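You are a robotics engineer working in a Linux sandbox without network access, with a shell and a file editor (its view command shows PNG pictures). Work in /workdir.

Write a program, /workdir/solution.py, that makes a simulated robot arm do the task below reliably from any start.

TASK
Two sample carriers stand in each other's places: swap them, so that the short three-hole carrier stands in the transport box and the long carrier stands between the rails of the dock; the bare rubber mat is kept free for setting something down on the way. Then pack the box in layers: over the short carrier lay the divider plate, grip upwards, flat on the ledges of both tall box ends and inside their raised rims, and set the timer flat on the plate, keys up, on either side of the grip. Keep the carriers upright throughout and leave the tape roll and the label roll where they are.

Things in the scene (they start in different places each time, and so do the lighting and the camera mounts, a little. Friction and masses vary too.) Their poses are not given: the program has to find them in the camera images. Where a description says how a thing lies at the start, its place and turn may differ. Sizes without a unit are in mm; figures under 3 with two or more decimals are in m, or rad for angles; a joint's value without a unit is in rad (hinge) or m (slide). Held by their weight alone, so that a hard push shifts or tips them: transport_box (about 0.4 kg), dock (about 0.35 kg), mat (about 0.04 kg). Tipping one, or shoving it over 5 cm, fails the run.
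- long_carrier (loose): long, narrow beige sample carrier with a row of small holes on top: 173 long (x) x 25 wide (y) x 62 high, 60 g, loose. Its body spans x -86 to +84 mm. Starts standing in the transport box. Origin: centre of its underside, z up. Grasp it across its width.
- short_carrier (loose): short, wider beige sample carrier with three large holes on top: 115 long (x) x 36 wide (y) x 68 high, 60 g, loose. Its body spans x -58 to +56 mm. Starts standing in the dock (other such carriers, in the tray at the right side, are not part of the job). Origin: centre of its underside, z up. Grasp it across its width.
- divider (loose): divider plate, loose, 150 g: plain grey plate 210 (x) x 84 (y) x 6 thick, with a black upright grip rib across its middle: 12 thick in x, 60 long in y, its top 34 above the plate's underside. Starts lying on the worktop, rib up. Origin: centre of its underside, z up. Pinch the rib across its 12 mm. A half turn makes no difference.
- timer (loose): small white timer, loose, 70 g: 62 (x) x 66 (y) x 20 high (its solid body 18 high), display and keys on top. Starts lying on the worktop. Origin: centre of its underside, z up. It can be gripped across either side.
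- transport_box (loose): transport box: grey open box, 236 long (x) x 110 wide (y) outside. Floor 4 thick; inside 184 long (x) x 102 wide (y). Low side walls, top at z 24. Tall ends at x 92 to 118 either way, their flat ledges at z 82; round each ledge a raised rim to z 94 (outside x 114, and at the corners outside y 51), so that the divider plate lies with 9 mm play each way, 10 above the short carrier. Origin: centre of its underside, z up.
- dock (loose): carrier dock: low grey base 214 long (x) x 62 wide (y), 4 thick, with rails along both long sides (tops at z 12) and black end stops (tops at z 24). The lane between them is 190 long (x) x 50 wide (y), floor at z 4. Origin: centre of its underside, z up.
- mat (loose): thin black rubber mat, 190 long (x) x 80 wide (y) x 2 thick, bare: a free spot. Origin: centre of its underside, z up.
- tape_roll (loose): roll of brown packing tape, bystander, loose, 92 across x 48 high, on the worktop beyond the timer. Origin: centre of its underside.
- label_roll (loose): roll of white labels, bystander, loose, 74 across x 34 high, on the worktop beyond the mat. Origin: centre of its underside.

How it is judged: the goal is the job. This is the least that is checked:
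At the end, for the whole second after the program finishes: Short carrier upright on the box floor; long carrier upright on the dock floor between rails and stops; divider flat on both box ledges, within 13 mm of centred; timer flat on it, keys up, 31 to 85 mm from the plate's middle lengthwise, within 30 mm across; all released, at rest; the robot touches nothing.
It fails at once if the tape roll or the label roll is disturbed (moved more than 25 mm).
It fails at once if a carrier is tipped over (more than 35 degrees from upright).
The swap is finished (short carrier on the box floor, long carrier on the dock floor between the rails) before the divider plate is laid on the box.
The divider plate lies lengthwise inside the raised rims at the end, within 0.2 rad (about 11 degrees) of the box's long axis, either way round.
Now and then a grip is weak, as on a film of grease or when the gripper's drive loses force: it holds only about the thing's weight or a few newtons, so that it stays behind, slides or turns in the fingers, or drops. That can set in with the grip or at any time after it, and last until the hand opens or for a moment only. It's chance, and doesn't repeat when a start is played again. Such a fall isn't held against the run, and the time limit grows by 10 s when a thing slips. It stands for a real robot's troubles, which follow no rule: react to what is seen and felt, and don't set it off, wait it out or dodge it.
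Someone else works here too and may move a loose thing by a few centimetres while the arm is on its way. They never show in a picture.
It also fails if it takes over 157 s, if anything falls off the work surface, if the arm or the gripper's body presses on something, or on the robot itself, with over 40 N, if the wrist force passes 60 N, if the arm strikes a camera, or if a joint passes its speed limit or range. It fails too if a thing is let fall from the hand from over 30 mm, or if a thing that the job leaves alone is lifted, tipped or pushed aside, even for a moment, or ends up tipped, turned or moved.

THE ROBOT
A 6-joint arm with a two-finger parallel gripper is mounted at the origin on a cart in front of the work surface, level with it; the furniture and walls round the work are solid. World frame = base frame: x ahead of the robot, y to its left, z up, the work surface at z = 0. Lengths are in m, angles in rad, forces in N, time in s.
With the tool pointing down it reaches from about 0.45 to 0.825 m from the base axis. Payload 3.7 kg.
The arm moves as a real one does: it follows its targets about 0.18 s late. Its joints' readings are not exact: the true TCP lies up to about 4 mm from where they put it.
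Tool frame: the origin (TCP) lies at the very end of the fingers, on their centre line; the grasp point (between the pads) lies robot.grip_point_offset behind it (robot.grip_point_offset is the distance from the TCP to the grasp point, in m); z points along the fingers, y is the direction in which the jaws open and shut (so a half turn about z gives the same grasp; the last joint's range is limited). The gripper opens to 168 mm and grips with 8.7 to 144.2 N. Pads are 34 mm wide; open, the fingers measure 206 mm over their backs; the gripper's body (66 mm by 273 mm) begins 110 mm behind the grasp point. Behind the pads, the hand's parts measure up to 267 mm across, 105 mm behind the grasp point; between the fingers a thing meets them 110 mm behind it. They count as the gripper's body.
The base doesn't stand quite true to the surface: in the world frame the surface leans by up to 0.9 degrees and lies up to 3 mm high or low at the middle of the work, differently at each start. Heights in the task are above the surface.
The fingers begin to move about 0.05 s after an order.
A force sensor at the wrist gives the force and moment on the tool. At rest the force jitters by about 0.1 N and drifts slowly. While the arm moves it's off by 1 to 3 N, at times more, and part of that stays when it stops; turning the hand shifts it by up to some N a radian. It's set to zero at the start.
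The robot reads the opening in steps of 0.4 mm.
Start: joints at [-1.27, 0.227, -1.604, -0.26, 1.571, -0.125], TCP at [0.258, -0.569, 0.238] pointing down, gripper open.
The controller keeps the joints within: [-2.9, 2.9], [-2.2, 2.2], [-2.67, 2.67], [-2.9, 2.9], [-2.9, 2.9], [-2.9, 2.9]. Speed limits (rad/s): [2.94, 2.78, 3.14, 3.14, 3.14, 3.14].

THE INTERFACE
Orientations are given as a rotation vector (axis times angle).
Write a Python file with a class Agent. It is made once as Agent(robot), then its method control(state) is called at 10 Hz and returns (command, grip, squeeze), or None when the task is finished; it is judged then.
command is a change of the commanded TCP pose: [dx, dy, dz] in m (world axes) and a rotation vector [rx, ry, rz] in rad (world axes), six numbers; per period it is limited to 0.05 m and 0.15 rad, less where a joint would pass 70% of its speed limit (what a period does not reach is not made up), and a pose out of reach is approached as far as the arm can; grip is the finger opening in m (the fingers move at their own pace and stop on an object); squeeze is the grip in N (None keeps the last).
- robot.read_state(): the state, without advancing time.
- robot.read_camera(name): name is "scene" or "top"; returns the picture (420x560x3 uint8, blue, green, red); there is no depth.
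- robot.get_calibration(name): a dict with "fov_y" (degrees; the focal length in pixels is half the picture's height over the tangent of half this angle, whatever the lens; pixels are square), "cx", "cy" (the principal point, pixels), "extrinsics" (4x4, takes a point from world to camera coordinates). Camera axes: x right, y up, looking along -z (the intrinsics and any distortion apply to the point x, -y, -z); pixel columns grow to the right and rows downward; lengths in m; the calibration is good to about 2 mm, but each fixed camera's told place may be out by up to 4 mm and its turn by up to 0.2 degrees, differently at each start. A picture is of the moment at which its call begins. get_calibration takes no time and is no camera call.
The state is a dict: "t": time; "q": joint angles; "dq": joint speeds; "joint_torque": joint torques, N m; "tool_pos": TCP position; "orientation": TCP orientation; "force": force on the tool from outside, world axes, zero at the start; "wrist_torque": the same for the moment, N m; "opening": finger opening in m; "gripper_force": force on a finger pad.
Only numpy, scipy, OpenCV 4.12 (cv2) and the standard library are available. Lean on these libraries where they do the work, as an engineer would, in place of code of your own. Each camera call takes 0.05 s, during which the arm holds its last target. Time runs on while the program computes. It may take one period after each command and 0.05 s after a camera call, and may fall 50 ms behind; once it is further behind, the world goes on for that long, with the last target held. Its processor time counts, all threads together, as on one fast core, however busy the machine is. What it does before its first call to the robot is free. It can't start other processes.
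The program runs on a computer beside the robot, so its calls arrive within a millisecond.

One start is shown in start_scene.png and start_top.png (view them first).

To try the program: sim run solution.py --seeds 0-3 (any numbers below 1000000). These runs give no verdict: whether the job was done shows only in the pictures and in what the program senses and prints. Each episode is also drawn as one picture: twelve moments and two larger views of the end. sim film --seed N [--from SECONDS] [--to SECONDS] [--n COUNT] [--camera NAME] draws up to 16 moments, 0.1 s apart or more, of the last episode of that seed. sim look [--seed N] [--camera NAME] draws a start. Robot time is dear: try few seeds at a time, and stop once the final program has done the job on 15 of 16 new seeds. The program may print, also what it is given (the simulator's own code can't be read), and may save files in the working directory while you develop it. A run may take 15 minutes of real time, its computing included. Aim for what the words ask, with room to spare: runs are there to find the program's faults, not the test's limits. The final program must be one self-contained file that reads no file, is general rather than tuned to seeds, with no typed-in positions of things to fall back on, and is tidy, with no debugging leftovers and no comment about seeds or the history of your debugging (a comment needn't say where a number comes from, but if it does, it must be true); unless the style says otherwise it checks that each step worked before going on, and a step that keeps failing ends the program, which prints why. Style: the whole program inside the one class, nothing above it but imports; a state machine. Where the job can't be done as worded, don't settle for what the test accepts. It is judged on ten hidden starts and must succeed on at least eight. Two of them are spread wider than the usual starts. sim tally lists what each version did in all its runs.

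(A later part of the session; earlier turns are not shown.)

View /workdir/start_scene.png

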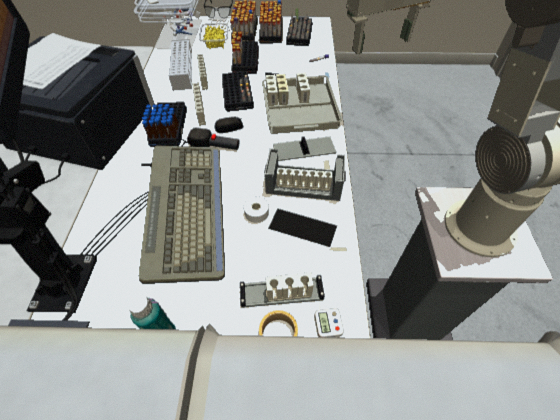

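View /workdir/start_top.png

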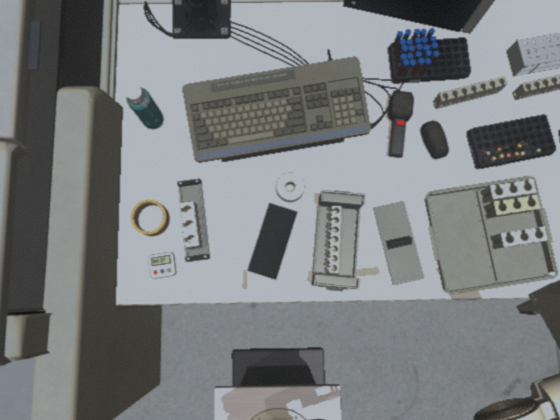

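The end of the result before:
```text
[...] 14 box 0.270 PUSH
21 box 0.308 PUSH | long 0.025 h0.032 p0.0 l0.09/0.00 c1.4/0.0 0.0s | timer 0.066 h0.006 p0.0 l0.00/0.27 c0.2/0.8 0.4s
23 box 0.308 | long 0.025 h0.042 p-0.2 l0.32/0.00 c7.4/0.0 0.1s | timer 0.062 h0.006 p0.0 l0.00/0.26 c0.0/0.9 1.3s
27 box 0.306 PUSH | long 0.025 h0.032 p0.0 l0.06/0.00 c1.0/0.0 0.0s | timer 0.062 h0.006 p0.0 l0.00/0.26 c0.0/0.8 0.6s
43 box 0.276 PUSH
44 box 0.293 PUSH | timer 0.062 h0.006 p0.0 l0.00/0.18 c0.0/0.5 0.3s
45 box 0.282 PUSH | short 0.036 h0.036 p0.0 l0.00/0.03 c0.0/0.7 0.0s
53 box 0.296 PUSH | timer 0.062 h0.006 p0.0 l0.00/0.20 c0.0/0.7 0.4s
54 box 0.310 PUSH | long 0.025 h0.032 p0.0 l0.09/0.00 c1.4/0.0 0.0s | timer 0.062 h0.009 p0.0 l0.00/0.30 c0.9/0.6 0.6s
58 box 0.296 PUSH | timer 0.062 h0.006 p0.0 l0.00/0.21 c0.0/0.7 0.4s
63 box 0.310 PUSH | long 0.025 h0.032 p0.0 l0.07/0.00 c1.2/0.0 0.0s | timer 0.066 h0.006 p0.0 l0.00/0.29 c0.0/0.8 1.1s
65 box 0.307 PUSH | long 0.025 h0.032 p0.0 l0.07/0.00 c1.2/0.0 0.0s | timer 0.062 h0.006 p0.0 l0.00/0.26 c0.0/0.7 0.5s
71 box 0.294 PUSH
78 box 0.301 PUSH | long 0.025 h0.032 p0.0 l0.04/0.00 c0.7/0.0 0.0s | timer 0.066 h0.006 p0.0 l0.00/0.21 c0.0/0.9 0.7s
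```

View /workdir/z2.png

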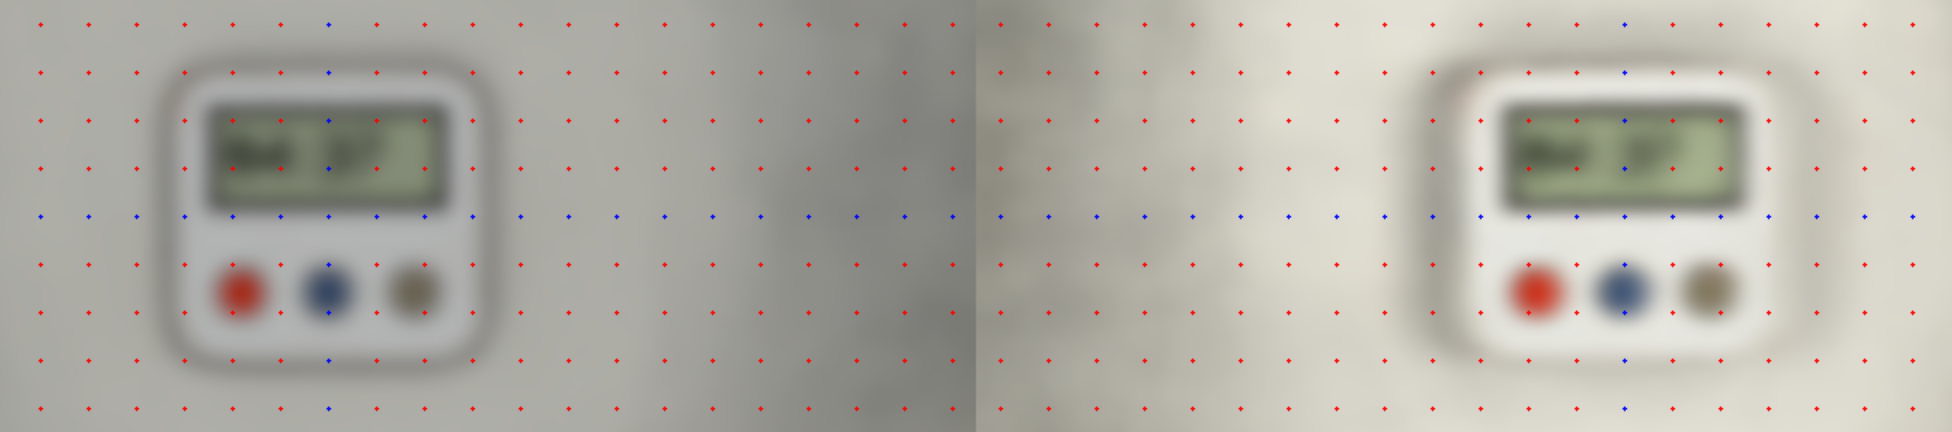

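```bash
cd /workdir && cat run.sh && cat src/a_head.py src/b_states.py
```

```bash
cd /workdir && cat src/d_plan.py; cat t4.py; cat dev_tail.py
```

```bash
cd /workdir && cat src/c_vision.py
```

```text
cat src/a_head.py src/b_states.py src/d_plan.py src/c_vision.py > solution.py; cat solution.py dev_tail.py > dev.py
[ -z "$1" ] && exit
sim run dev.py --seeds $1 > last.log; cut -c1-420 last.log | grep -v REC
awk '/^seed [0-9]+:/{s=$2;gsub(":","",s)} /REC/{print "mv " $2 " data/run" s ".pkl"}' last.log | sh
import itertools
from types import SimpleNamespace

import cv2
import numpy as np
from scipy import fft
from scipy.optimize import least_squares
from scipy.spatial.transform import Rotation


class Agent:
    """Swaps the two carriers, then packs the box with the divider and the timer.

    Things are found by fitting their outlines to both cameras. Poses are 4x4
    matrices in the bench frame, whose z = 0 is the work surface. The hand frame
    has its origin at the TCP, y along the jaws' travel and z up the fingers.
    """

    # Shapes, in mm. A block is (x0, x1, y0, y1, z0, z1, tone) and a ring is
    # (x, y, z0, z1, radius, tone); with no height it is a mark on a top face.
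    # The tone says how the inside of an outline looks: darker than the bench
    # (-1), darker than anything round it, which counts twice (-2), or either way (0).
    BLOCKS = {
        "box": [(-92, 92, -51, 51, 0, 4, -1),
                (-92, 92, 51, 55, 0, 24, -1), (-92, 92, -55, -51, 0, 24, -1),
                (92, 118, -55, 55, 0, 82, -1), (-118, -92, -55, 55, 0, 82, -1),
                (114, 118, -55, 55, 82, 94, -1), (-118, -114, -55, 55, 82, 94, -1),
                (92, 114, 51, 55, 82, 94, -1), (92, 114, -55, -51, 82, 94, -1),
                (-114, -92, 51, 55, 82, 94, -1), (-114, -92, -55, -51, 82, 94, -1)],
        "dock": [(-95, 95, -31, 31, 0, 12, -1),
                 (95, 107, -31, 31, 0, 24, -2), (-107, -95, -31, 31, 0, 24, -2)],
        "long": [(-85, 85, -12.5, 12.5, 0, 62, 0)],
        "short": [(-57, 57, -18, 18, 0, 68, 0)],
        "divider": [(-105, 105, -42, 42, 0, 6, -1), (-8, 8, -30, 30, 6, 34, -2)],
        "mat": [(-95, 95, -40, 40, 0, 2, -1)],
        "timer": [(-33, 33, -31, 31, 0, 18, 0), (-25.5, 25.5, .5, 24, 19, 19, -2)],
        "tape": [],
        "label": [],
        "hand": [(-33, 33, -136.5, 136.5, 131, 258, 0),
                 (-17, 17, 30, 49, 0, 95, 0), (-17, 17, -49, -30, 0, 95, 0)],  # opened to 60 mm
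    }
    RINGS = {
        "long": [(24.3 * i, 0, 62, 62, 8, -1) for i in range(-3, 4)],
        "short": [(38 * i, 0, 68, 68, 10.5, -1) for i in range(-1, 2)],
        "timer": [(18 * i, -16, 20, 20, 5.5, -1) for i in range(-1, 2)],
        "tape": [(0, 0, 0, 48, 46, -1), (0, 0, 48, 48, 38, 0)],
        "label": [(0, 0, 0, 34, 37, 0), (0, 0, 34, 34, 12, -2)],
    }
    # Overall half length, half width, height and corner radius, in m.
    SIZE = {
        "box": (.118, .055, .094, 0), "dock": (.107, .031, .024, 0),
        "long": (.085, .0125, .062, 0), "short": (.057, .018, .068, 0),
        "divider": (.105, .042, .034, 0), "mat": (.095, .04, .002, 0),
        "timer": (.033, .031, .02, 0), "tape": (.046, .046, .048, .046),
        "label": (.037, .037, .034, .037),
    }
    CAMERAS = ("top", "scene")
    CELL = .004  # grid of the template search
    MIN_SHOWN = .25  # share of an outline that must show for a verdict on it

    # The fixed work cell, in m: where things can lie, the machine at its left
    # (less a margin), the machine's hood, and the clutter round the edge.
    WORK_AREA = (.38, .76, -.4, .4)
    WALL_Y = .401
    MACHINE_TOP = (-.2, 1.3, .46, .8, 0, .455)
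    CLUTTER = [(.3, .66, -.8, -.39, 0, .05), (.74, 1.1, -.6, .25, 0, .05), (.8, .9, .29, .39, 0, .2)]

    HAND_BODY = (-.033, .033, -.1365, .1365, .1215, .26)
    HOVER = .14  # height of the empty hand between jobs
    SQUEEZE = 13.
    MAX_TRIES = 4

    # Ways to hold a thing: turn of the jaws from its y axis, width between the
    # pads, heights of the TCP above its underside (best first), cost.
    GRASPS = {
        "long": [(0, .025, (.032, .04, .047), 0)],
        "short": [(0, .036, (.036, .045, .053), 0), (np.pi / 2, .114, (.04, .05), .6)],
        "divider": [(np.pi / 2, .012, (.012, .017), 0), (0, .06, (.012,), 2)],
        "timer": [(0, .062, (.006, .009), 0), (np.pi / 2, .066, (.006, .009), 0)],
    }
    # Where a thing goes on its base: level, offsets along, offsets across, number of turns.
    SLOTS = {
        ("short", "mat"): (.002, (0, -.025, .025), (0, -.012, .012), 2),
        ("long", "dock"): (.004, (0,), (0, -.006, .006), 2),
        ("short", "box"): (.004, (0,), (0, -.018, .018), 2),
        ("divider", "box"): (.082, (0,), (0,), 2),
        ("timer", "divider"): (.006, (-.058, .058), (0, -.004, .004), 4),
    }
    # Heights above a slot at which a misplaced thing would meet its base's rims.
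    RIMS = {("long", "dock"): (.008, .02), ("short", "box"): (.02,), ("divider", "box"): (.012,)}
    # When a thing counts as in place, in the order of the work: base, least and
    # greatest offset along it, greatest offset across it, level.
    GOALS = {
        "long": ("dock", 0, .012, .016, .004),
        "short": ("box", 0, .037, .036, .004),
        "divider": ("box", 0, .0105, .0115, .082),
        "timer": ("divider", .038, .078, .022, .006),
    }
    MAX_LEAN = {"long": .46, "short": .3, "divider": 0, "timer": .4}

    def __init__(self, robot):
        self.edges = {name: self.sample_edges(name) for name in self.BLOCKS}
        self.solid = {name: self.solid_blocks(name) for name in self.BLOCKS}
        self.robot = robot
        self.state = robot.read_state()
        self.calibration = {camera: robot.get_calibration(camera) for camera in self.CAMERAS}
        self.correction = {camera: np.zeros(6) for camera in self.CAMERAS}
        self.adjustment = np.zeros(15)
        self.bench = np.eye(4)
        self.outline_size = {name: self.count_outline(name) for name in self.SIZE}
        self.things = {}
        self.first_score = {}
        self.first_views = None
        self.hand_views = []
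        self.unchecked = set()  # things let go and not seen since
        self.job = self.grasp = self.pick = self.place = self.held = None
        self.tries = {}
        self.pushes = 0
        self.stepped_back = False
        self.commanded = self.hand()
        self.jaws = self.state["opening"]
        self.enter("survey")

    # ----------------------------------------------------------- state machine
    # A state is a generator: it yields one hand pose per period and returns
    # the name of the next state.

    def enter(self, phase):
        self.phase = phase
        self.running = getattr(self, "state_" + phase)() if phase != "done" else None

    def control(self, state):
        self.state = state
        if self.held and state["opening"] < self.grasp.width - .006:
            self.enter("recover")
        elif (self.phase == "carry" and state["gripper_force"] < self.SQUEEZE / 2
              and np.linalg.norm((self.target() - self.pick.hand)[:2, 3]) < .02):
            self.enter("put_back")
        while self.phase != "done":
            try:
                target = self.bench @ next(self.running)
            except StopIteration as end:
                self.enter(end.value)
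                continue
            turn = Rotation.from_matrix(target[:3, :3] @ self.commanded[:3, :3].T).as_rotvec()
            command = np.r_[target[:3, 3] - self.commanded[:3, 3], turn]
            self.commanded = target
            return command, self.jaws, self.SQUEEZE
        return None

    def say(self, text):
        print(f"{self.state['t']:5.1f} s: {text}")

    def give_up(self, why):
        self.say("giving up: " + why)
        return "done"

    def retry(self, why, phase):
        """Counts a failure against the present job and goes on, or gives up."""
        self.tries[self.job] = self.tries.get(self.job, 0) + 1
        if self.tries[self.job] > self.MAX_TRIES:
            return self.give_up(why)
        self.say(why)
        return phase

    def state_survey(self):
        """Finds everything while the arm is still out of the way."""
        for _ in range(self.MAX_TRIES):
            yield from self.wait(1)
            views = self.first_views = self.take_views()
            self.things = {}
            for name in ("mat", "divider", "box", "dock", "timer", "tape", "label"):
                _, self.things[name] = self.find_anywhere(name, views[:1], list(self.things))
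            for name, base in (("long", "box"), ("short", "dock")):
                _, self.things[name] = self.find_near(name, self.settle(name, self.things[base]), views[:1], .55)
            for span in (3, 2):
                self.adjust(span)
            self.refit()
            missing = [name for name, score in self.first_score.items() if score < .3]
            if not missing:
                return "calibrate"
        return self.give_up("cannot find " + ", ".join(missing))

    def state_calibrate(self):
        """Shows the hand to the cameras, to tie them to the arm and find the bench plane."""
        self.jaws = .06
        for T in (self.pose(.55, -.15, .16, -np.pi / 2), self.pose(.55, .08, self.HOVER, -.3)):
            yield from self.move(T)
            yield from self.come_to_rest()
            self.hand_views.append((self.bench @ self.hand(), self.take_views()))
        for span in (5, 3, 2):
            self.adjust(span)
        if abs(self.adjustment).max() > 5:
            return self.give_up("the cameras and the arm disagree")
        self.refit()
        return "approach"

    def state_approach(self):
        """Chooses the next job, hovers over its thing and makes sure it is still there."""
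        job = self.next_job()
        if job is None:
            return "inspect"
        if job != self.job:
            self.job, self.stepped_back = job, False
        name = job[0]
        if self.pushes < 2 and self.plan_push():
            return "push"
        planned_for = self.things[name]
        if not self.plan_transfer():
            return self.retry(f"no room to move the {name} to the {job[1]}", "step_back")
        self.jaws = self.pick.opening
        yield from self.move(self.at_height(self.pick.hand, self.HOVER))
        yield from self.come_to_rest()
        seen = self.look()
        self.unchecked -= seen
        if self.unchecked or (name not in seen and not self.stepped_back):
            return "step_back"
        if self.next_job() != job or self.gap(name, planned_for, self.things[name]) > .008:
            return "approach"
        return "grip" if self.plan_transfer() else "approach"

    def state_step_back(self):
        """Takes the arm out of the cameras' way to see the things that matter now."""
        wanted = self.unchecked | {self.job[1] if self.held else self.job[0]}
        missing = yield from self.look_from_aside(wanted)
        if missing:
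            return self.retry("cannot see the " + ", ".join(missing), "step_back")
        self.stepped_back = True
        return "carry" if self.held else "approach"

    def state_push(self):
        """Slides the long carrier away from the machine, to where the hand has room for it."""
        push = self.plan_push()
        self.jaws = push.opening
        yield from self.move(self.at_height(push.start, self.HOVER))
        yield from self.come_to_rest()
        seen = self.look()
        self.unchecked -= seen
        if self.unchecked or ("long" not in seen and not self.stepped_back):
            return "step_back"
        push = self.plan_push()
        if push is None or self.next_job() != self.job:
            return "approach"
        self.pushes += 1
        yield from self.move(self.at_height(push.start, self.HOVER))
        top = self.things["long"][2, 3] + self.SIZE["long"][2]
        if (yield from self.lower(push.start[2, 3], [top], top + .007)):
            yield from self.rise(self.HOVER)
            return self.retry("the fingers met something beside the long carrier", "step_back")
        rest = self.state["force"][1]
        for T in self.move(push.end, .04):
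            yield T
            if self.state["force"][1] - rest > 5:
                break
        yield from self.wait(3)
        yield from self.move(self.pose(y=.004) @ self.target())
        yield from self.rise(self.HOVER)
        self.things["long"] = push.thing
        self.unchecked.add("long")
        self.unchecked -= self.look()
        self.stepped_back = False
        self.say("slid the long carrier away from the machine")
        return "approach"

    def state_grip(self):
        """Lowers the open fingers round the thing and checks what they close on."""
        name = self.job[0]
        goal = self.pick.hand
        self.jaws = self.pick.opening
        yield from self.move(self.at_height(goal, self.HOVER))
        yield from self.wait_for_jaws()
        top = self.things[name][2, 3] + self.SIZE[name][2]
        dip = goal[2, 3] - self.apply(goal, self.hand_points(self.jaws))[:, 2].min()
        risky = [top - dip, top, top + dip]
        if goal[2, 3] - dip < self.things[name][2, 3] + .015:
            risky.append(goal[2, 3] - .002)
            if self.job in self.tries:  # after a mishap the thing may lie higher than thought
                risky.extend(np.arange(goal[2, 3], top + .012, .007))
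        if (yield from self.lower(goal[2, 3], risky, max(risky) + .007)):
            if self.hand()[2, 3] > max(top - .012, goal[2, 3] + .004):
                yield from self.rise(self.HOVER)
                return self.retry(f"the fingers met something above the {name}", "step_back")
            yield from self.rise(self.hand()[2, 3] + .003)
            yield from self.wait(2)
        for _ in range(2):
            yield from self.close_jaws()
            fits = self.grasp.width - .004 < self.state["opening"] < self.skew_table()[1][-1] + .003
            if fits and self.state["gripper_force"] > .8 * self.SQUEEZE:
                self.grasp.hand[2, 3] += min(self.hand()[2, 3] - goal[2, 3], .004)
                self.held, self.stepped_back = name, False
                return "carry"
            if not fits or self.pick.lean:
                break
            self.say(f"weak grip on the {name}, gripping again")
            yield from self.open_jaws(self.pick)
        yield from self.open_jaws(self.pick)
        yield from self.rise(self.HOVER)
        return self.retry(f"no firm grip on the {name}", "step_back")

    def state_carry(self):
        """Lifts the thing, brings it over its place and makes sure the place is still there."""
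        name, base = self.job
        planned_for = self.things[base]
        height = self.carry_height()
        yield from self.rise(height)
        yield from self.move(self.at_height(self.place.hand, height))
        yield from self.come_to_rest()
        self.allow_for_skew()
        seen = self.look()
        if base not in seen and not self.stepped_back:
            return "step_back"
        place = self.plan_place(self.grasp)
        if place is None:
            return self.retry(f"no room for the {name} on the {base}", "step_back")
        self.place = place
        return "carry" if self.gap(base, planned_for, self.things[base]) > .008 else "set_down"

    def state_set_down(self):
        """Lowers the thing until it touches, and lets go if that is at the right height."""
        name, base = self.job
        goal = self.place.hand
        height = self.target()[2, 3]
        yield from self.move(self.at_height(goal, height))
        level = goal[2, 3]
        rims = [level + rim for rim in self.RIMS.get(self.job, ())]
        touched = yield from self.lower(level - .004, [level - .002, level] + rims, level + .03)
        early = self.hand()[2, 3] - level
        if touched and early > .0055 and not self.grasp.came_down_early:
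            self.grasp.came_down_early = True
            yield from self.rise(height)
            return self.retry(f"the {name} touched down {early * 1000:.0f} mm early", "step_back")
        yield from self.let_go(self.place)
        self.unchecked -= self.look()
        if name not in self.unchecked and self.next_job() == self.job:
            return self.retry(f"the {name} is not where it belongs", "approach")
        self.say(f"set the {name} down on the {base}")
        return "approach"

    def state_put_back(self):
        """The grip has lost its force during the lift: sets the thing back before it falls."""
        name = self.held
        level = self.pick.hand[2, 3]
        yield from self.move(self.at_height(self.pick.hand, min(self.target()[2, 3], level + .015)))
        yield from self.lower(level, [level], level + .015)
        yield from self.let_go(self.pick)
        return self.retry(f"the grip on the {name} went weak", "approach")

    def state_recover(self):
        """The fingers have closed on nothing: the thing stayed behind or fell."""
        name, self.held = self.held, None
        T = self.hand() @ np.linalg.inv(self.grasp.hand)
        self.things[name] = self.settle(name, self.pose(*T[:2, 3], 0, self.yaw_of(T)))
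        self.unchecked.add(name)
        yield from self.wait(2)
        yield from self.rise(self.HOVER)
        return self.retry(f"the {name} slipped out of the hand", "step_back")

    def state_inspect(self):
        """Checks the finished work from a clear viewpoint."""
        missing = yield from self.look_from_aside({"long", "dock", "box", "divider", "timer"})
        if missing:
            return self.retry("cannot see the " + ", ".join(missing), "inspect")
        if self.next_job():
            return self.retry(f"the {self.next_job()[0]} is not where it belongs", "approach")
        self.say("finished")
        return "done"

    def let_go(self, stance):
        """Releases the held thing and withdraws. The thing then has to be seen again."""
        name = self.held
        # Ease off first, so that fingertips resting on the base cannot drag it.
        yield from self.rise(self.target()[2, 3] + .0007)
        self.held = None
        self.things[name] = stance.thing
        self.unchecked.add(name)
        yield from self.open_jaws(stance)
        yield from self.rise(self.HOVER)

    def look_from_aside(self, wanted):
        """Moves to the right of the wanted things and looks. Returns those not found."""
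        y = max(min(self.things[name][1, 3] for name in wanted) - .28, -.56)
        yaw = self.yaw_of(self.target())
        yield from self.move(self.pose(.47, y, .2, yaw) @ self.hand_tilt())
        yield from self.come_to_rest()
        missing = {name for name in wanted - self.look() if not self.find_lost(name)}
        self.unchecked -= wanted - missing
        return missing

    # ------------------------------------------------------------------ motion

    def hand(self):
        """Where the hand is."""
        tool = self.twist(np.r_[self.state["tool_pos"], self.state["orientation"]])
        return np.linalg.solve(self.bench, tool @ np.diag([1., -1, -1, 1]))

    def target(self):
        """Where the hand was last told to be."""
        return np.linalg.solve(self.bench, self.commanded)

    def hand_tilt(self):
        """The tilt of the hand that keeps what it holds upright."""
        if not self.held:
            return np.eye(4)
        T = self.pose(yaw=-self.yaw_of(self.grasp.hand)) @ self.grasp.hand
        T[:3, 3] = 0
        return T

    @staticmethod
    def at_height(T, z):
        T = T.copy()
        T[2, 3] = z
        return T

    def wait(self, periods):
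        for _ in range(periods):
            yield self.target()

    def move(self, goal, speed=.4):
        """A smooth straight move that gives way to the machine's wall."""
        start = self.target()
        a, b = (Rotation.from_matrix(T[:3, :3]).as_euler("ZYX") for T in (start, goal))
        distance = np.linalg.norm(goal[:3, 3] - start[:3, 3])
        turn = np.linalg.norm(b - a)
        if distance < .0003 and turn < .003:
            return
        seconds = max(1.5 * distance / speed, np.sqrt(5 * distance), 1.5 * turn / 1.2, np.sqrt(1.2 * turn))
        for u in np.linspace(0, 1, int(seconds * 10) + 2)[1:]:
            u = u * u * (3 - 2 * u)
            T = self.pose(*(start[:3, 3] + u * (goal[:3, 3] - start[:3, 3])), *(a + u * (b - a)))
            T[1, 3] -= max(0, self.past_wall(T))
            yield T

    def rise(self, height, speed=.25):
        if height > self.target()[2, 3]:
            yield from self.move(self.at_height(self.target(), height), speed)

    def come_to_rest(self):
        """Waits for the arm to stop, and makes up what the controller cut from the move."""
        goal = self.target()
        for _ in range(2):
            yield from self.wait(3)
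            for _ in range(10):
                if abs(self.state["dq"]).max() < .015:
                    break
                yield from self.wait(1)
            miss = np.linalg.solve(goal, self.hand())
            if np.linalg.norm(miss[:3, 3]) < .003 and abs(miss[:3, :3] - np.eye(3)).max() < .015:
                return
            self.commanded = self.bench @ self.hand()
            yield from self.move(goal)

    def lower(self, end, risky, feel_from):
        """Goes straight down, creeping past the risky heights. Returns whether it touched."""
        yield from self.move(self.at_height(self.target(), min(self.target()[2, 3], feel_from)), .25)
        yield from self.wait(3)
        rest = self.state["force"][2]
        z = self.target()[2, 3]
        creep = .0007 if self.held else .0005  # a held thing gives way, bare fingers do not
        last_periods = 3
        while last_periods:
            free = min([z - height - .005 for height in risky if z > height - .003], default=1)
            z = max(end, z - np.clip(free / 2, creep, .004))
            last_periods -= z == end
            yield self.at_height(self.target(), z)
            if self.state["force"][2] - rest > 3:
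                yield self.at_height(self.target(), self.hand()[2, 3])
                yield from self.wait(2)
                return True
        return False

    def wait_for_jaws(self):
        for _ in range(20):
            if abs(self.state["opening"] - self.jaws) < .0015:
                return
            yield from self.wait(1)

    def close_jaws(self):
        """Closes slowly, so that a thing off centre is nudged and not knocked."""
        while self.jaws > self.grasp.width - .008:
            self.jaws = max(0, self.jaws - .005)
            yield from self.wait(1)
        self.jaws = 0
        for _ in range(10):
            before = self.state["opening"]
            yield from self.wait(2)
            if abs(self.state["opening"] - before) < .0005:
                return

    def open_jaws(self, stance):
        """Lets go. A leaning thing is given little room, so the rising fingers stand it up."""
        self.jaws = stance.opening
        if stance.lean:
            self.jaws = 1.1 * self.state["opening"] + .004
        yield from self.wait(2)
        yield from self.wait_for_jaws()
        if stance.lean:
            yield from self.rise(self.target()[2, 3] + .035, .035)
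```

```text

    # ---------------------------------------------------------------- planning

    def offset_on(self, name, base):
        """A thing's offset along its base, the greatest offset of its ends across, its height."""
        T = np.linalg.solve(self.things[base], self.things[name])
        swing = self.SIZE[name][0] * abs(T[1, 0]) * (name != "timer")
        return abs(T[0, 3]), abs(T[1, 3]) + swing, T[2, 3]

    def in_place(self, name):
        base, least, most, across, level = self.GOALS[name]
        x, y, z = self.offset_on(name, base)
        return least <= x <= most and y <= across and abs(z - level) < .005

    def next_job(self):
        """The next (thing, base), judged from where everything now is."""
        if not self.in_place("long"):
            short = np.linalg.solve(self.things["dock"], self.things["short"])
            if abs(short[0, 3]) < .14 and abs(short[1, 3]) < .05:
                return "short", "mat"
        for name, (base, *_) in self.GOALS.items():
            if not self.in_place(name):
                return name, base
        return None

    def carry_height(self):
        """The TCP height at which the held thing clears everything on the bench."""
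        tallest = max(T[2, 3] + self.SIZE[name][2] for name, T in self.things.items() if name != self.held)
        points = self.apply(np.linalg.inv(self.grasp.hand), self.hull(self.held))
        hang = -(points @ self.place.hand[2, :3]).min()
        return tallest + hang + .025

    def past_wall(self, hand):
        return self.apply(hand, self.corners(self.HAND_BODY))[:, 1].max() - self.WALL_Y

    def hand_points(self, opening):
        """Points on the fingers and on the underside of the gripper's body."""
        sides = np.outer([-1, 1], opening / 2 + np.linspace(0, .019, 6)).ravel()
        fingers = itertools.product((-.017, 0, .017), sides, (0, .03, .06))
        body = itertools.product(np.linspace(-.033, .033, 4), np.linspace(-.1365, .1365, 19), [.114])
        return np.array([*fingers, *body])

    def clearance(self, hand, opening, but):
        """The sideways room between the hand and whatever stands as high as its parts."""
        points = self.apply(hand, self.hand_points(opening))
        if points[:, 2].min() < .0025:
            return -1
        solids = [(np.reshape(self.CLUTTER, (-1, 3, 2)), np.eye(4), 0)]
        for name, T in self.things.items():
            x, y, height, radius = self.SIZE[name]
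            if name != but:
                solids.append((np.array([[[0, 0], [0, 0], [0, height]]]) if radius else self.solid[name], T, radius))
        room = 1
        for limits, T, radius in solids:
            local = (points - T[:3, 3]) @ T[:3, :3]
            out = np.maximum(limits[:, None, :2, 0] - local[:, :2], local[:, :2] - limits[:, None, :2, 1])
            distance = np.linalg.norm(np.maximum(out, 0), axis=2) - radius
            room = np.min(distance[local[:, 2] < limits[:, None, 2, 1] + .0025], initial=room)
        return room

    def stance(self, T, grasp, picking):
        """The best way for the hand to stand at a thing with pose T, or None.

        The gripper's body is wider than the room next to the machine. There the
        hand, and the thing with it, lean away from the wall as little as will do."""
        name = self.job[0]
        hand = T @ grasp.hand
        if abs(self.yaw_of(hand)) > 2.1:
            return None
        side = -np.sign(hand[1, 1])
        edge = self.pose(yaw=self.yaw_of(grasp.hand)) @ self.pose(y=side * grasp.width / 2)
        lean = 0
        while self.past_wall(hand) > 0:
            lean += .015
            if lean > self.MAX_LEAN[name]:
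                return None
            hand = T @ edge @ self.twist([0, 0, 0, -side * lean, 0, 0]) @ np.linalg.solve(edge, grasp.hand)
        # A shallow grip at a lean tends to catch the thing askew.
        shallow = max(0, .03 - self.SIZE[name][2] + grasp.hand[2, 3]) * picking
        lean_cost = lean * ((16 if picking or name != "timer" else 2) + 500 * shallow)
        best = None
        for rank, play in enumerate((.016, .011, .007, .004)):
            if lean:
                play = play + self.SIZE[name][2] * np.tan(lean) if picking else .004
            opening = min(grasp.width + 2 * play, .165)
            room = self.clearance(hand, opening, name)
            cost = lean_cost + (.1 if picking else .02) * rank ** 2 + 200 * max(0, .008 - room)
            if room > (.001 if picking else .004) and (best is None or cost < best.cost):
                best = SimpleNamespace(thing=T, hand=hand, opening=opening, lean=lean, cost=cost,
                                       lean_axis=-side * edge[:3, 0])
            if room > .008:
                break
        return best

    def skew_table(self):
        """How far the thing may sit askew after a leaning grip, and the opening that shows it."""
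        skews = np.linspace(0, self.pick.lean, 20)
        depth = self.SIZE[self.job[0]][2] - self.grasp.hand[2, 3] * np.cos(self.pick.lean)
        return skews, np.maximum.accumulate(self.grasp.width * np.cos(skews) + depth * np.sin(skews))

    def allow_for_skew(self):
        skews, openings = self.skew_table()
        skew = np.interp(self.state["opening"] - .0004, openings, skews)
        turn = Rotation.from_rotvec((skew - self.grasp.skew) * self.pick.lean_axis)
        self.grasp.hand[:3, :3] = turn.as_matrix() @ self.grasp.hand[:3, :3]
        self.grasp.skew = skew

    def plan_place(self, grasp, start=None, bound=np.inf):
        """The cheapest way to set the thing on its base with this grasp, or None."""
        level, alongs, acrosses, turns = self.SLOTS[self.job]
        yaw = self.yaw_of(self.target() if start is None else start)
        options = []
        for x, y, k in itertools.product(alongs, acrosses, range(turns)):
            T = self.things[self.job[1]] @ self.pose(x, y, level, 2 * np.pi * k / turns)
            cost = .15 * (y != 0) + .15 * (x != alongs[0]) + .1 * abs(self.yaw_of(T @ grasp.hand) - yaw)
            options.append((cost + max(0, .47 - np.hypot(*T[:2, 3])) * 20, T))
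        best = None
        for cost, T in sorted(options, key=lambda option: option[0]):
            place = self.stance(T, grasp, False) if cost < bound else None
            if place and cost + place.cost < bound:
                bound = place.cost = cost + place.cost
                best = place
        return best

    def plan_push(self):
        """A push that slides the long carrier across the box floor, away from the machine.

        The sides of both fingers do it, with the hand turned along the wall. Returns
        None where the carrier can be gripped as it stands, or cannot be pushed."""
        box = self.things["box"]
        if box[1, 1] < 0:
            box = box @ self.pose(yaw=np.pi)
        carrier = np.linalg.solve(box, self.things["long"])
        x, y = carrier[:2, 3]
        half_width = self.SIZE["long"][1]
        wanted = max(-.034, self.WALL_Y - self.HAND_BODY[3] - .008 - box[1, 3])
        if self.job[0] != "long" or abs(x) > .02 or not wanted + .012 < y < .04:
            return None
        turn = np.copysign(np.pi / 2, self.yaw_of(self.target()))
        behind = y + half_width + .07 * abs(carrier[1, 0]) + .007
        start, end = (box @ self.pose(x, at + .017, .031, turn) for at in (behind, wanted + half_width))
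        if self.past_wall(start) > 0 or self.clearance(start, .1, None) < .003:
            return None
        return SimpleNamespace(start=start, end=end, opening=.1, thing=box @ self.pose(x, wanted, .004))

    def plan_transfer(self):
        """Chooses a grasp that suits both ends of the job. Returns whether there is one."""
        T = self.things[self.job[0]]
        yaw = self.yaw_of(self.target())
        options = []
        for turn, width, heights, cost in self.GRASPS[self.job[0]]:
            for flip, rank, pitch in itertools.product((0, np.pi), range(len(heights)), (0, -.18, .18, -.35, .35)):
                hand = self.pose(0, 0, heights[rank] + .017 * abs(np.sin(pitch)) / 2, turn + flip, pitch)
                grasp = SimpleNamespace(hand=hand, width=width, skew=0, came_down_early=False)
                swing = abs(self.yaw_of(T @ hand) - yaw)
                options.append((cost + .2 * rank + 2.5 * abs(pitch) + .1 * swing, grasp))
        bound = np.inf
        for cost, grasp in sorted(options, key=lambda option: option[0]):
            pick = self.stance(T, grasp, True) if cost < bound else None
            place = pick and self.plan_place(grasp, pick.hand, bound - cost - pick.cost)
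            if place:
                bound = cost + pick.cost + place.cost
                self.grasp, self.pick, self.place = grasp, pick, place
        return bound < np.inf
from off import *
from solution import Agent
from multiprocessing import Pool
def one(i):
    if i<100: r=start(i)
    else:
        from rep import load
        R=load(i);v=next(x for x in R if x[0]=='view');r=Fake(v[2],R[0][1])
    a=Agent(r); t=time.process_time(); g=a.running
    try:
        while 1: next(g)
    except StopIteration as e: o=f"{i} {e.value[:3]} {time.process_time()-t:.1f} "+' '.join(f'{n[:2]}{s*100:.0f}' for n,s in a.first_score.items())+f" dock {a.things['dock'][1,3]:.3f} box {a.things['box'][1,3]:.3f}"
    pic=overlay(a,a.first_views,r.ims,z=1,crop={'top':(100,140,450,320),'scene':(180,110,400,370)})[0]
    first=dict(a.things)
    for job in a.SLOTS:
        if a.next_job()!=job: o+=f' WRONG {a.next_job()}';break
        a.job=job;pu=a.plan_push()
        if pu: a.things['long']=pu.thing;o+=' PUSH'
        t=time.process_time();ok=a.plan_transfer()
        if not ok: o+=f' NOPLAN {job}';break
        if a.pick.cost+a.place.cost>.5 or a.grasp.hand[2,0] or a.grasp.width==.06 or time.process_time()-t>.5: o+=f" | {job[0]} {a.grasp.width} h{a.grasp.hand[2,3]:.3f} p{a.grasp.hand[2,0]:.1f} l{a.pick.lean:.2f}/{a.place.lean:.2f} c{a.pick.cost:.1f}/{a.place.cost:.1f} {time.process_time()-t:.1f}s"
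        a.things[job[0]]=a.place.thing; a.commanded=a.place.hand
    return o,pic,(first,[v.P for v in a.first_views])
res=Pool(4).map(one,list(range(80))+[105])
for o,*_ in res:print(o)
pickle.dump({i:r[2] for i,r in enumerate(res[:80])},open('data/res.pkl','wb'))
p=[x[1] for x in res[16:80]]
cv2.imwrite('z1.png',np.vstack([np.hstack(p[k:k+6]) for k in range(0,60,6)]))


import pickle as _pk, time as _tm
_A=Agent
class Agent(_A):
    def __init__(s,robot):
        class R:
            def __getattr__(q,k): return getattr(robot,k)
            def read_camera(q,n):
                im=robot.read_camera(n); s.ims[n]=im; return im
        s.ims={};s.rec=[];s.trace=[]
        _A.__init__(s,R())
        s.id='data/r%d.pkl'%int(abs(s.calibration['top']['extrinsics'][0,3]*1e9)%1e6); print('REC',s.id); s.f=open(s.id,'wb'); s.put('cal',s.calibration)
    def put(s,*x): _pk.dump(x,s.f); s.f.flush()
    def take_views(s):
        v=_A.take_views(s)
        s.put('view',s.state,dict(s.ims),dict(s.things),s.bench,s.correction,s.held,s.grasp and s.grasp.hand.copy(),s.first_score,s.phase); return v
    def enter(s,p):
        _A.enter(s,p)
        if p=='approach' and not s.job: print('  cal',s.adjustment.round(1).tolist(),{n:(round(T[0,3],2).item(),round(T[1,3],3).item(),round(s.yaw_of(T),2).item(),round(s.first_score[n],2).item()) for n,T in s.things.items()})
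        if p=='grip': print(f"  {s.state['t']:.1f} grip {s.job} w {s.grasp.width} h {s.grasp.hand[2,3]:.3f} pitch {s.grasp.hand[2,0]:.2f} open {s.pick.opening:.3f} lean {s.pick.lean:.2f}/{s.place.lean:.2f} cost {s.pick.cost:.2f}/{s.place.cost:.2f}")
        if p=='set_down' and s.pick.lean: print('  skew',s.grasp.skew,s.state['opening'])
        if p in('step_back','recover'): print(f"  {s.state['t']:.1f} {p}")
        if p=='done' and s.first_score: print('  end',{n:(np.array(s.offset_on(n,g[0]))*1000).round(1).tolist() for n,g in s.GOALS.items()})
    def track(s,n,v):
        o=s.things[n]; a,sh=s.rate(n,[o],v); r=_A.track(s,n,v); g=s.gap(n,o,s.things[n])
        if g>.004 or (not r and (sh[0]>.5)): print(f"    {s.state['t']:.1f} track {n} ok {r} old {a[0]:.2f} new {s.rate(n,[s.things[n]],v)[0][0]:.2f} ref {s.first_score[n]:.2f} shown {sh[0]:.2f} moved {g*1000:.1f} {((s.things[n]-o)[:2,3]*1000).round(1)}")
        return r
    def track_in_hand(s,v):
        o=s.grasp.hand.copy(); _A.track_in_hand(s,v)
        if abs(o-s.grasp.hand).max()>0: d=np.linalg.solve(s.grasp.hand,o); print('    IN HAND',d[:3,3].round(3),d[2,0].round(2))
    def lower(s,end,risky,creep):
        r=yield from _A.lower(s,end,risky,creep)
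        if r or s.held: print(f"    {s.state['t']:.1f} lower touched {r} dz {(s.hand()[2,3]-end-.004*bool(s.held))*1000:.1f}")
        return r
    def control(s,st):
        c=_A.control(s,st); s.put('tick',st,s.phase,s.held,s.commanded,s.jaws)
        if s.held and st['gripper_force']<12 and not getattr(s,'weak',0): print(f"    {st['t']:.1f} WEAK {st['gripper_force']:.1f}")
        s.weak=s.held and st['gripper_force']<12
        return c
```

```text

    # ---------------------------------------------------------------- geometry

    @staticmethod
    def pose(x=0., y=0., z=0., yaw=0., pitch=0., roll=0.):
        T = np.eye(4)
        T[:3, :3] = Rotation.from_euler("ZYX", [yaw, pitch, roll]).as_matrix()
        T[:3, 3] = x, y, z
        return T

    @staticmethod
    def twist(v):
        """The transform with translation v[:3] and rotation vector v[3:]."""
        T = np.eye(4)
        T[:3, :3] = cv2.Rodrigues(np.array(v[3:], float))[0]
        T[:3, 3] = v[:3]
        return T

    @staticmethod
    def apply(T, points):
        return points @ np.swapaxes(T[..., :3, :3], -1, -2) + T[..., None, :3, 3]

    @staticmethod
    def yaw_of(T):
        return np.arctan2(-T[0, 1], T[1, 1])

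    @staticmethod
    def corners(block):
        return np.array(list(itertools.product(block[0:2], block[2:4], block[4:6])))

    def hull(self, name, margin=0.):
        """Points round a thing's outer sides, at its foot and at its top."""
        x, y, height, radius = self.SIZE[name]
        angles = np.arange(16) * np.pi / 8
        rim = np.c_[np.cos(angles), np.sin(angles)]
        if not radius:
            rim /= abs(rim).max(axis=1, keepdims=True)
        return np.array([(*point, z) for z in (0, height) for point in rim * [x + margin, y + margin]])

    def project(self, P, points):
        h = self.apply(P, points)
        return h[..., :2] / h[..., 2:]

    def gap(self, name, A, B):
        """How far the ends of a thing move between two poses, half turns aside."""
        reach = self.SIZE[name][0] * (not self.SIZE[name][3])
        turn = abs(np.sin(self.yaw_of(A) - self.yaw_of(B)))
        return np.linalg.norm(A[:3, 3] - B[:3, 3]) + reach * turn

    def solid_blocks(self, name):
        """Limits of the blocks that hide what is behind a thing; a roll counts as its core."""
        if self.BLOCKS[name]:
            return np.array(self.BLOCKS[name])[:, :6].reshape(-1, 3, 2) / 1000
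        x, y, height, _ = self.SIZE[name]
        return np.array([[[-.6 * x, .6 * x], [-.6 * y, .6 * y], [0, height]]])

    def count_outline(self, name):
        """How many edge points a thing shows to a camera above it."""
        view = SimpleNamespace(eye=np.array([.2, .3, 1]))
        return len(self.outline(name, np.eye(4), view, others=False).point)

    def sample_edges(self, name):
        """Points on a shape's edges: place, normals of both faces there, tone."""
        rows = []
        axes = np.eye(3)
        step = 4
        for *limits, tone in self.BLOCKS[name]:
            limits = np.reshape(limits, (3, 2))
            printed = limits[2, 0] == limits[2, 1]
            for a, b, along in ((2, 0, 1), (2, 1, 0), (0, 1, 2)):
                low, high = limits[along]
                count = int((high - low) / step) - 1
                for i, j in itertools.product((0, 1), repeat=2):
                    if count < 2 or (printed and i == 0):
                        continue
                    for s in np.linspace(low + step, high - step, count):
                        point = axes[a] * limits[a, i] + axes[b] * limits[b, j] + axes[along] * s
                        depth = (limits[2, 1] - limits[2, 0]) * (a == 2 and i == 1)
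                        rows.append([*point, *axes[a] * (2 * i - 1), *axes[b] * (2 * j - 1),
                                     tone, depth, printed])
        for x, y, z0, z1, radius, tone in self.RINGS.get(name, []):
            count = max(12, int(2 * np.pi * radius / step))
            for angle in np.arange(count) * 2 * np.pi / count:
                c, s = np.cos(angle), np.sin(angle)
                rim = x + radius * c, y + radius * s
                rows.append([*rim, z1, 0, 0, 1, c, s, 0, tone, z1 - z0, z0 == z1])
                if z0 < z1:
                    rows.append([*rim, z0, 0, 0, -1, c, s, 0, tone, 0, False])
        rows = np.array(rows + [row for row in rows if row[9] == -2], float)
        return SimpleNamespace(point=rows[:, :3] / 1000, face_a=rows[:, 3:6], face_b=rows[:, 6:9],
                               tone=rows[:, 9], depth=rows[:, 10] / 1000, printed=rows[:, 11] > 0)

    # ------------------------------------------------------------------ vision

    def projection(self, camera, correction, bench):
        """Bench frame to pixels, with the camera moved by a small correction."""
        told = self.calibration[camera]
        focal = 210 / np.tan(np.radians(told["fov_y"]) / 2)
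        K = np.array([[focal, 0, -told["cx"]], [0, -focal, -told["cy"]], [0, 0, -1]])
        return K @ (self.twist(correction) @ told["extrinsics"] @ bench)[:3]

    def arm_solids(self):
        """Convex solids that enclose the arm, as points in the bench frame."""
        q = self.state["q"]
        upper = np.linalg.solve(self.bench, self.pose(z=.33, yaw=q[0], pitch=q[1]))
        lower = upper @ self.pose(z=.334, pitch=-q[2])
        wrist = lower @ self.pose(z=.326, pitch=q[3])
        angles = np.arange(12) * np.pi / 6
        tubes = [(upper, .12, -.1, .42), (lower, .08, -.08, .3), (self.hand(), .038, .258, .41),
                 (wrist @ self.pose(roll=-np.pi / 2), .065, -.075, .115),
                 (wrist @ self.pose(y=.078), .045, 0, .22)]
        return [self.apply(T, np.array([(r * np.cos(a), r * np.sin(a), z) for a in angles for z in ends]))
                for T, r, *ends in tubes]

    def hand_solids(self):
        jaw = self.state["opening"] / 2
        fingers = [(-.017, .017, s * jaw, s * (jaw + .019), 0, .125) for s in (1, -1)]
        return [self.apply(self.hand(), self.corners(block)) for block in [self.HAND_BODY, *fingers]]

    def cover(self, P, solids):
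        """The pixels that the given convex solids hide."""
        mask = np.zeros((420, 560), np.uint8)
        for solid in solids:
            if self.apply(P, solid)[:, 2].min() > .02:
                cv2.fillConvexPoly(mask, cv2.convexHull(self.project(P, solid).astype(np.int32)), 1)
        return cv2.dilate(mask, np.ones((5, 5), np.uint8))

    def take_views(self):
        """One picture from each camera, with its gradients and what hides parts of it."""
        arm = self.arm_solids() + [self.corners(self.MACHINE_TOP)]
        views = []
        for camera in self.CAMERAS:
            picture = self.robot.read_camera(camera).astype(np.float32)
            shade = cv2.GaussianBlur(picture @ np.float32([.5, .3, .2]), (0, 0), .6)
            P = self.projection(camera, self.correction[camera], self.bench)
            behind_arm = self.cover(P, arm)
            views.append(SimpleNamespace(
                camera=camera, shade=shade, behind_arm=behind_arm,
                hidden=behind_arm | self.cover(P, self.hand_solids()), gradient=self.gradient(shade)))
        self.aim(views)
        return views

    def aim(self, views):
        for view in views:
            view.P = self.projection(view.camera, self.correction[view.camera], self.bench)
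            view.eye = -np.linalg.solve(view.P[:, :3], view.P[:, 3])

    @staticmethod
    def gradient(shade):
        """The brightness gradient as a share of the local brightness."""
        level = cv2.blur(shade, (11, 11)) + 30
        return np.dstack([cv2.Sobel(shade, -1, dx, 1 - dx, scale=1 / 8) / level for dx in (1, 0)])

    @staticmethod
    def lookup(image, pixels, outside=0):
        flat = pixels.reshape(-1, pixels.shape[-2], 2).astype(np.float32)
        values = cv2.remap(image, flat, None, cv2.INTER_LINEAR, borderValue=outside)
        return values.reshape(pixels.shape[:-1] + image.shape[2:])

    def blocked(self, points, rays, solids):
        """Which rays from the points meet a block of one of the (name, pose) solids."""
        hit = np.zeros(len(points), bool)
        for name, T in solids:
            ray = rays @ T[:3, :3] + 1e-9
            start = (points - T[:3, 3]) @ T[:3, :3] + .001 * ray
            ends = (self.solid[name].transpose(2, 0, 1)[:, :, None] - start) / ray
            near = np.minimum(*ends).max(axis=2)
            far = np.maximum(*ends).min(axis=2)
            hit |= (far > np.maximum(near, 0)).any(axis=0)
        return hit

    def outline(self, name, T, view, others=True):
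        """The edge points of a thing that face a camera and no thing hides.

        Returns them in the thing's frame, with their tangents, their outward
        directions and their tones."""
        edges = self.edges[name]
        sight = self.apply(np.linalg.inv(T), view.eye[None]) - edges.point
        sight /= np.linalg.norm(sight, axis=1, keepdims=True)
        facing_a = np.sum(edges.face_a * sight, axis=1)
        facing_b = np.sum(edges.face_b * sight, axis=1)
        a, b = facing_a > 0, (facing_b > 0) & ~edges.printed
        crease = a & (facing_b * edges.depth > .005)
        outward = np.where(a[:, None], edges.face_b, edges.face_a)
        grey = (edges.tone == -1) & ~edges.printed
        # Off the bench, a grey thing is told by its top face, light or dark.
        # On it, a grey edge counts only where the bench shows behind it.
        off_bench = grey & (T[2, 3] > .04)
        keep = np.where(off_bench, edges.depth > 0, (a ^ b) | crease)
        rim = keep & grey & ~crease & ~off_bench
        keep[rim] = ~self.blocked((edges.point + .002 * outward)[rim], -sight[rim], [(name, np.eye(4))])
        solids = [(name, T)]
        if others and name != "hand":
            solids += [item for item in self.things.items() if item[0] != name
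                       and np.linalg.norm(item[1][:2, 3] - T[:2, 3]) < .25]
        keep[keep] = ~self.blocked(self.apply(T, edges.point[keep]), sight[keep] @ T[:3, :3].T, solids)
        tone = np.where(crease, (edges.tone == 0) & (name != "hand"), np.sign(edges.tone) * ~off_bench)
        return SimpleNamespace(point=edges.point[keep], outward=outward[keep], tone=tone[keep],
                               tangent=np.cross(edges.face_a, edges.face_b)[keep])

    def draw(self, line, T, P):
        """An outline's pixels and outward unit normals, for one pose or many."""
        pixels, ahead, out = (self.project(P, self.apply(T, line.point + .001 * shift))
                              for shift in (0, line.tangent, line.outward))
        normal = (ahead - pixels)[..., ::-1] * [1, -1]
        normal *= np.sign(np.sum(normal * (out - pixels), axis=-1, keepdims=True))
        return pixels, normal / (np.linalg.norm(normal, axis=-1, keepdims=True) + 1e-12)

    @staticmethod
    def directions(g):
        """Gradient direction and doubled direction, fading out where the contrast is low."""
        x, y = np.moveaxis(g / np.sqrt(np.sum(g * g, axis=-1, keepdims=True) + .03 ** 2), -1, 0)
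        return np.stack([x, y, x * x - y * y, 2 * x * y], axis=-1)

    @staticmethod
    def expected(normal, tone):
        """What directions() should give on an edge with this normal and tone."""
        x, y = np.moveaxis(normal, -1, 0)
        either = tone == 0
        return np.stack([-tone * x, -tone * y, either * (x * x - y * y), either * 2 * x * y], axis=-1)

    def rate(self, name, poses, views):
        """For similar poses: how well the pictures agree (up to 1), and what share
        of the outline shows (1 for each camera that sees all of it)."""
        total = count = np.zeros(len(poses))
        for view in views:
            line = self.outline(name, poses[0], view)
            if not len(line.point):
                continue
            pixels, normal = self.draw(line, np.array(poses), view.P)
            shown = self.lookup(view.hidden, pixels, 1) == 0
            found = self.directions(self.lookup(view.gradient, pixels))
            total = total + np.sum(np.sum(found * self.expected(normal, line.tone), -1) * shown, -1)
            count = count + shown.sum(-1)
        return total / (count + 15), count / self.outline_size[name]

    def search(self, name, centre, reach, yaws, views, taken=()):
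        """Template search round a place. Returns (agreement, pose) for each yaw."""
        height = centre[2] + self.SIZE[name][2] * .6
        half = int((np.hypot(*self.SIZE[name][:2]) + .8 * self.SIZE[name][2]) / self.CELL) + 2
        cells = (np.array(reach) / self.CELL).astype(int)
        origin = centre[:2] - (cells + half) * self.CELL
        grid = np.array([[self.CELL, 0, origin[0]], [0, self.CELL, origin[1]], [0, 0, height], [0, 0, 1]])
        size = tuple(fft.next_fast_len(int(n), real=True) for n in 2 * (cells + half) + 1)
        flags = cv2.INTER_LINEAR | cv2.WARP_INVERSE_MAP
        layers = []
        for view in views:
            warp = view.P @ grid
            P = np.linalg.solve(warp, view.P)
            shown = 1 - cv2.warpPerspective(view.hidden, warp, size, flags=flags, borderValue=1)
            field = self.directions(self.gradient(cv2.warpPerspective(view.shade, warp, size, flags=flags)))
            field *= shown[..., None]
            for solid in taken:
                hull = cv2.convexHull(np.rint(self.project(P, solid)).astype(np.int32))
                cv2.fillConvexPoly(field, hull, (0, 0, 0, 0))
            layers.append((view, P, fft.rfft2(np.moveaxis(np.dstack([field, shown]), 2, 0))))
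        results = []
        for yaw in yaws:
            T = self.pose(*centre, yaw)
            product = points = 0
            for view, P, spectrum in layers:
                line = self.outline(name, T, view, others=False)
                pixels, normal = self.draw(line, T, P)
                col, row = np.clip(np.rint(pixels - cells).astype(int), 0, 2 * half).T
                template = np.zeros((5, 2 * half + 1, 2 * half + 1), np.float32)
                values = np.c_[self.expected(normal, line.tone), np.ones(len(row))]
                np.add.at(template, (np.s_[:], row, col), values.T.astype(np.float32))
                product = product + spectrum * fft.rfft2(template, size[::-1]).conj()
                points += len(row)
            maps = fft.irfft2([product[:4].sum(axis=0), product[4]], size[::-1])
            total, count = maps[:, :2 * cells[1] + 1, :2 * cells[0] + 1]
            _, best, _, cell = cv2.minMaxLoc(total / (count + .1 * points))
            T[:2, 3] += (np.array(cell) - cells) * self.CELL
            results.append((best, T))
        return results

    def match(self, name, T, view, span):
        """Pairs outline points with the strongest picture edge within span pixels."""
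        line = self.outline(name, T, view)
        if not len(line.point):
            return line.point, np.zeros((0, 2)), np.zeros((0, 2))
        pixels, normal = self.draw(line, T, view.P)
        offsets = np.arange(-span, span + .1, .25)
        probes = pixels[:, None] + offsets[:, None] * normal[:, None]
        slope = np.sum(self.lookup(view.gradient, probes) * normal[:, None], axis=-1)
        slope = np.where(line.tone[:, None] == 0, abs(slope), -line.tone[:, None] * slope)
        peak = slope.argmax(axis=1)
        hidden = view.behind_arm if name == "hand" else view.hidden
        good = ((peak > 0) & (peak < len(offsets) - 1) & (slope.max(axis=1) > .02)
                & (self.lookup(hidden, pixels, 1) == 0))
        crest = np.maximum(slope - .75 * slope.max(axis=1, keepdims=True), 0)[good]
        crest *= abs(offsets - offsets[peak[good], None]) < 1.3
        offset = crest @ offsets / crest.sum(axis=1)
        return line.point[good], pixels[good] + offset[:, None] * normal[good], normal[good]

    def misfit(self, P, T, matches):
        points, pixels, normal = matches
        return np.sum((self.project(P @ T, points) - pixels) * normal, axis=1)

    def slid(self, T, v):
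        return T @ self.twist([v[0], v[1], 0, 0, 0, v[2]])

    def refine(self, name, T, views):
        """Slides and turns a pose on its support until its outline fits the pictures."""
        scale = np.array([.003, .003, .04])
        for span in (3, 2):
            matches = [self.match(name, T, view, span) for view in views]

            def residual(v):
                moved = self.slid(T, v * scale)
                return np.concatenate([v] + [self.misfit(view.P, moved, m) for view, m in zip(views, matches)])

            T = self.slid(T, scale * least_squares(residual, np.zeros(3), loss="soft_l1", f_scale=.4,
                                                   ftol=1e-3, max_nfev=10).x)
        return T

    def best_fit(self, name, candidates, views, tries):
        """Refines the best distinct candidates. Returns the winner's agreement and pose."""
        starts = []
        for _, T in sorted(candidates, key=lambda c: -c[0]):
            if len(starts) < tries and all(self.gap(name, T, S) > .012 for S in starts):
                starts.append(T)
        fits = [self.refine(name, self.settle(name, T), views) for T in starts]
        return max(((self.rate(name, [T], views)[0][0], T) for T in fits), key=lambda c: c[0])

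    def yaw_step(self, name):
        return 7. if self.SIZE[name][3] else min(.2, .008 / self.SIZE[name][0])

    def find_anywhere(self, name, views, taken=()):
        """Searches the whole work area, strip by strip, in the top camera."""
        x0, x1, y0, y1 = self.WORK_AREA
        yaws = np.arange(0, 2 * np.pi if name == "timer" else np.pi, self.yaw_step(name))
        width = (y1 - y0) / 4
        taken = [self.apply(self.things[other], self.hull(other, .003)) for other in taken]
        candidates = []
        for y in np.arange(y0 + width / 2, y1, width):
            candidates += self.search(name, np.array([(x0 + x1) / 2, y, 0]),
                                      ((x1 - x0) / 2, width / 2), yaws, views[:1], taken)
        return self.best_fit(name, candidates, views, 3)

    def find_near(self, name, T, views, turn=.4):
        step = self.yaw_step(name)
        yaws = self.yaw_of(T) + step * np.arange(-int(turn / step), int(turn / step) + 1)
        return self.best_fit(name, self.search(name, T[:3, 3], (.06, .06), yaws, views), views, 2)

    def settle(self, name, T):
        """Puts a pose at the height of whatever lies under it."""
        T = T.copy()
        if T[2, 3] < .04:
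            T[2, 3] = 0
            for base, level in (("mat", .002), ("dock", .004), ("box", .004), ("divider", .006)):
                if base in self.things and base != name and name in self.GRASPS:
                    at = np.linalg.solve(self.things[base], T[:, 3])
                    if (abs(at[:2]) < self.SIZE[base][:2]).all() and abs(at[2]) < .02:
                        T[2, 3] = level
        return T

    def adjust(self, span):
        """Fits the camera mounts, the bench plane and the things to the stored sightings.

        The sightings of the hand tie both cameras to the arm's own readings."""
        names = [name for name in self.things if not self.SIZE[name][3]]
        scale = np.r_[np.tile([.003] * 3 + [.002] * 3, 2), .003, .01, .01, np.tile([.01, .01, .1], len(names))]
        self.aim(self.first_views)
        things = [(i, k, self.match(name, self.things[name], view, min(span, 3)))
                  for i, name in enumerate(names) for k, view in enumerate(self.first_views)]
        hands = []
        for hand, views in self.hand_views:
            self.aim(views)
            T = np.linalg.solve(self.bench, hand)
            hands += [(hand, k, self.match("hand", T, view, span)) for k, view in enumerate(views)]

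        def unpack(v):
            v = v * scale
            bench = self.pose(.55) @ self.twist([0, 0, *v[12:15], 0]) @ self.pose(-.55)
            poses = [self.slid(self.things[name], v[15 + 3 * i:]) for i, name in enumerate(names)]
            return dict(zip(self.CAMERAS, (v[:6], v[6:12]))), bench, poses

        def residual(v):
            correction, bench, poses = unpack(v)
            P = [self.projection(camera, correction[camera], np.eye(4)) for camera in self.CAMERAS]
            return np.concatenate([v] + [self.misfit(P[k], bench @ poses[i], m) for i, k, m in things]
                                  + [self.misfit(P[k], hand, m) for hand, k, m in hands])

        def loss(z):
            """Quadratic for the priors, robust for the edge points."""
            root = np.sqrt(1 + z)
            rho = .1 * np.array([2 * (root - 1), 1 / root, -.5 / root ** 3])
            rho[:, :len(scale)] = z[:len(scale)], np.ones(len(scale)), np.zeros(len(scale))
            return rho

        start = np.r_[self.adjustment, np.zeros(3 * len(names))]
        v = least_squares(residual, start, loss=loss, f_scale=.4, ftol=1e-3, max_nfev=8).x
        self.correction, self.bench, poses = unpack(v)
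        self.things.update(zip(names, poses))
        self.adjustment = v[:15]

    def convincing(self, name, score):
        return score > .62 * min(self.first_score[name], .6)

    def refit(self):
        """Fits every thing to the first pictures afresh, and notes how well it can fit."""
        views = self.first_views
        self.aim(views)
        for name, T in self.things.items():
            fits = [(self.rate(name, [T], views)[0][0], T), self.find_near(name, T, views, .1)]
            self.first_score[name], self.things[name] = max(fits, key=lambda fit: fit[0])

    def track(self, name, views):
        """Follows a thing that may have been moved. Returns whether its place is now sure.

        A partly hidden or shaded thing can confirm its old place, but only a
        clear sight of it gives it a new one."""
        old = self.things[name]
        (old_score,), (shown,) = self.rate(name, [old], views)
        if shown < self.MIN_SHOWN:
            return False
        score, T = self.find_near(name, old, views)
        (_,), (shown,) = self.rate(name, [T], views)
        stayed = self.gap(name, old, T) < .008
        if shown > .8 and self.convincing(name, score) and score > old_score + (.03 if stayed else .08):
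            self.things[name] = T
            return True
        return score > .2 if stayed else old_score > max(.2, score - .05)

    def track_in_hand(self, views):
        """Looks for the held thing having slid or turned between the pads."""
        hand = self.hand()
        slips = [(0, 0, 0)] + list(itertools.product(
            np.arange(-12, 13) * .003, np.arange(-6, 2) * .004, np.arange(-5, 6) * .07))
        poses = np.tile(np.eye(4), (len(slips), 1, 1))
        poses[:, 0, 3], poses[:, 2, 3], turn = np.transpose(slips)
        poses[:, :3, :3] = Rotation.from_euler("y", turn).as_matrix()
        poses = hand @ poses @ np.linalg.inv(self.grasp.hand)
        score, shown = self.rate(self.held, poses, views)
        best = np.argmax(score * (shown >= self.MIN_SHOWN))
        if shown[0] >= self.MIN_SHOWN and score[best] > score[0] + .15 and self.convincing(self.held, score[best]):
            self.grasp.hand = np.linalg.solve(poses[best], hand)

    def look(self):
        """Updates every thing that shows. Returns the names of those recognised."""
        views = self.take_views()
        if self.held:
            if self.grasp.came_down_early:
                self.track_in_hand(views)
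            self.things[self.held] = self.hand() @ np.linalg.inv(self.grasp.hand)
        covered = "short" if self.in_place("divider") else None
        return {name for name in self.things if name not in (self.held, covered) and self.track(name, views)}

    def find_lost(self, name):
        """Looks for a thing on the bench and on top of the box. Returns whether it was found."""
        views = self.take_views()
        fits = [self.find_anywhere(name, views, ["box"]),
                self.find_near(name, self.settle(name, self.things[name] * [[1], [1], [0], [1]]), views, np.pi)]
        for level in (.004, .082 + .006 * (name == "timer" and self.in_place("divider"))):
            for along in (-.05, .05):
                fits.append(self.find_near(name, self.things["box"] @ self.pose(along, 0, level), views, np.pi))
        score, T = max(fits, key=lambda fit: fit[0])
        if self.convincing(name, score):
            self.things[name] = T
            return True
        return False
```

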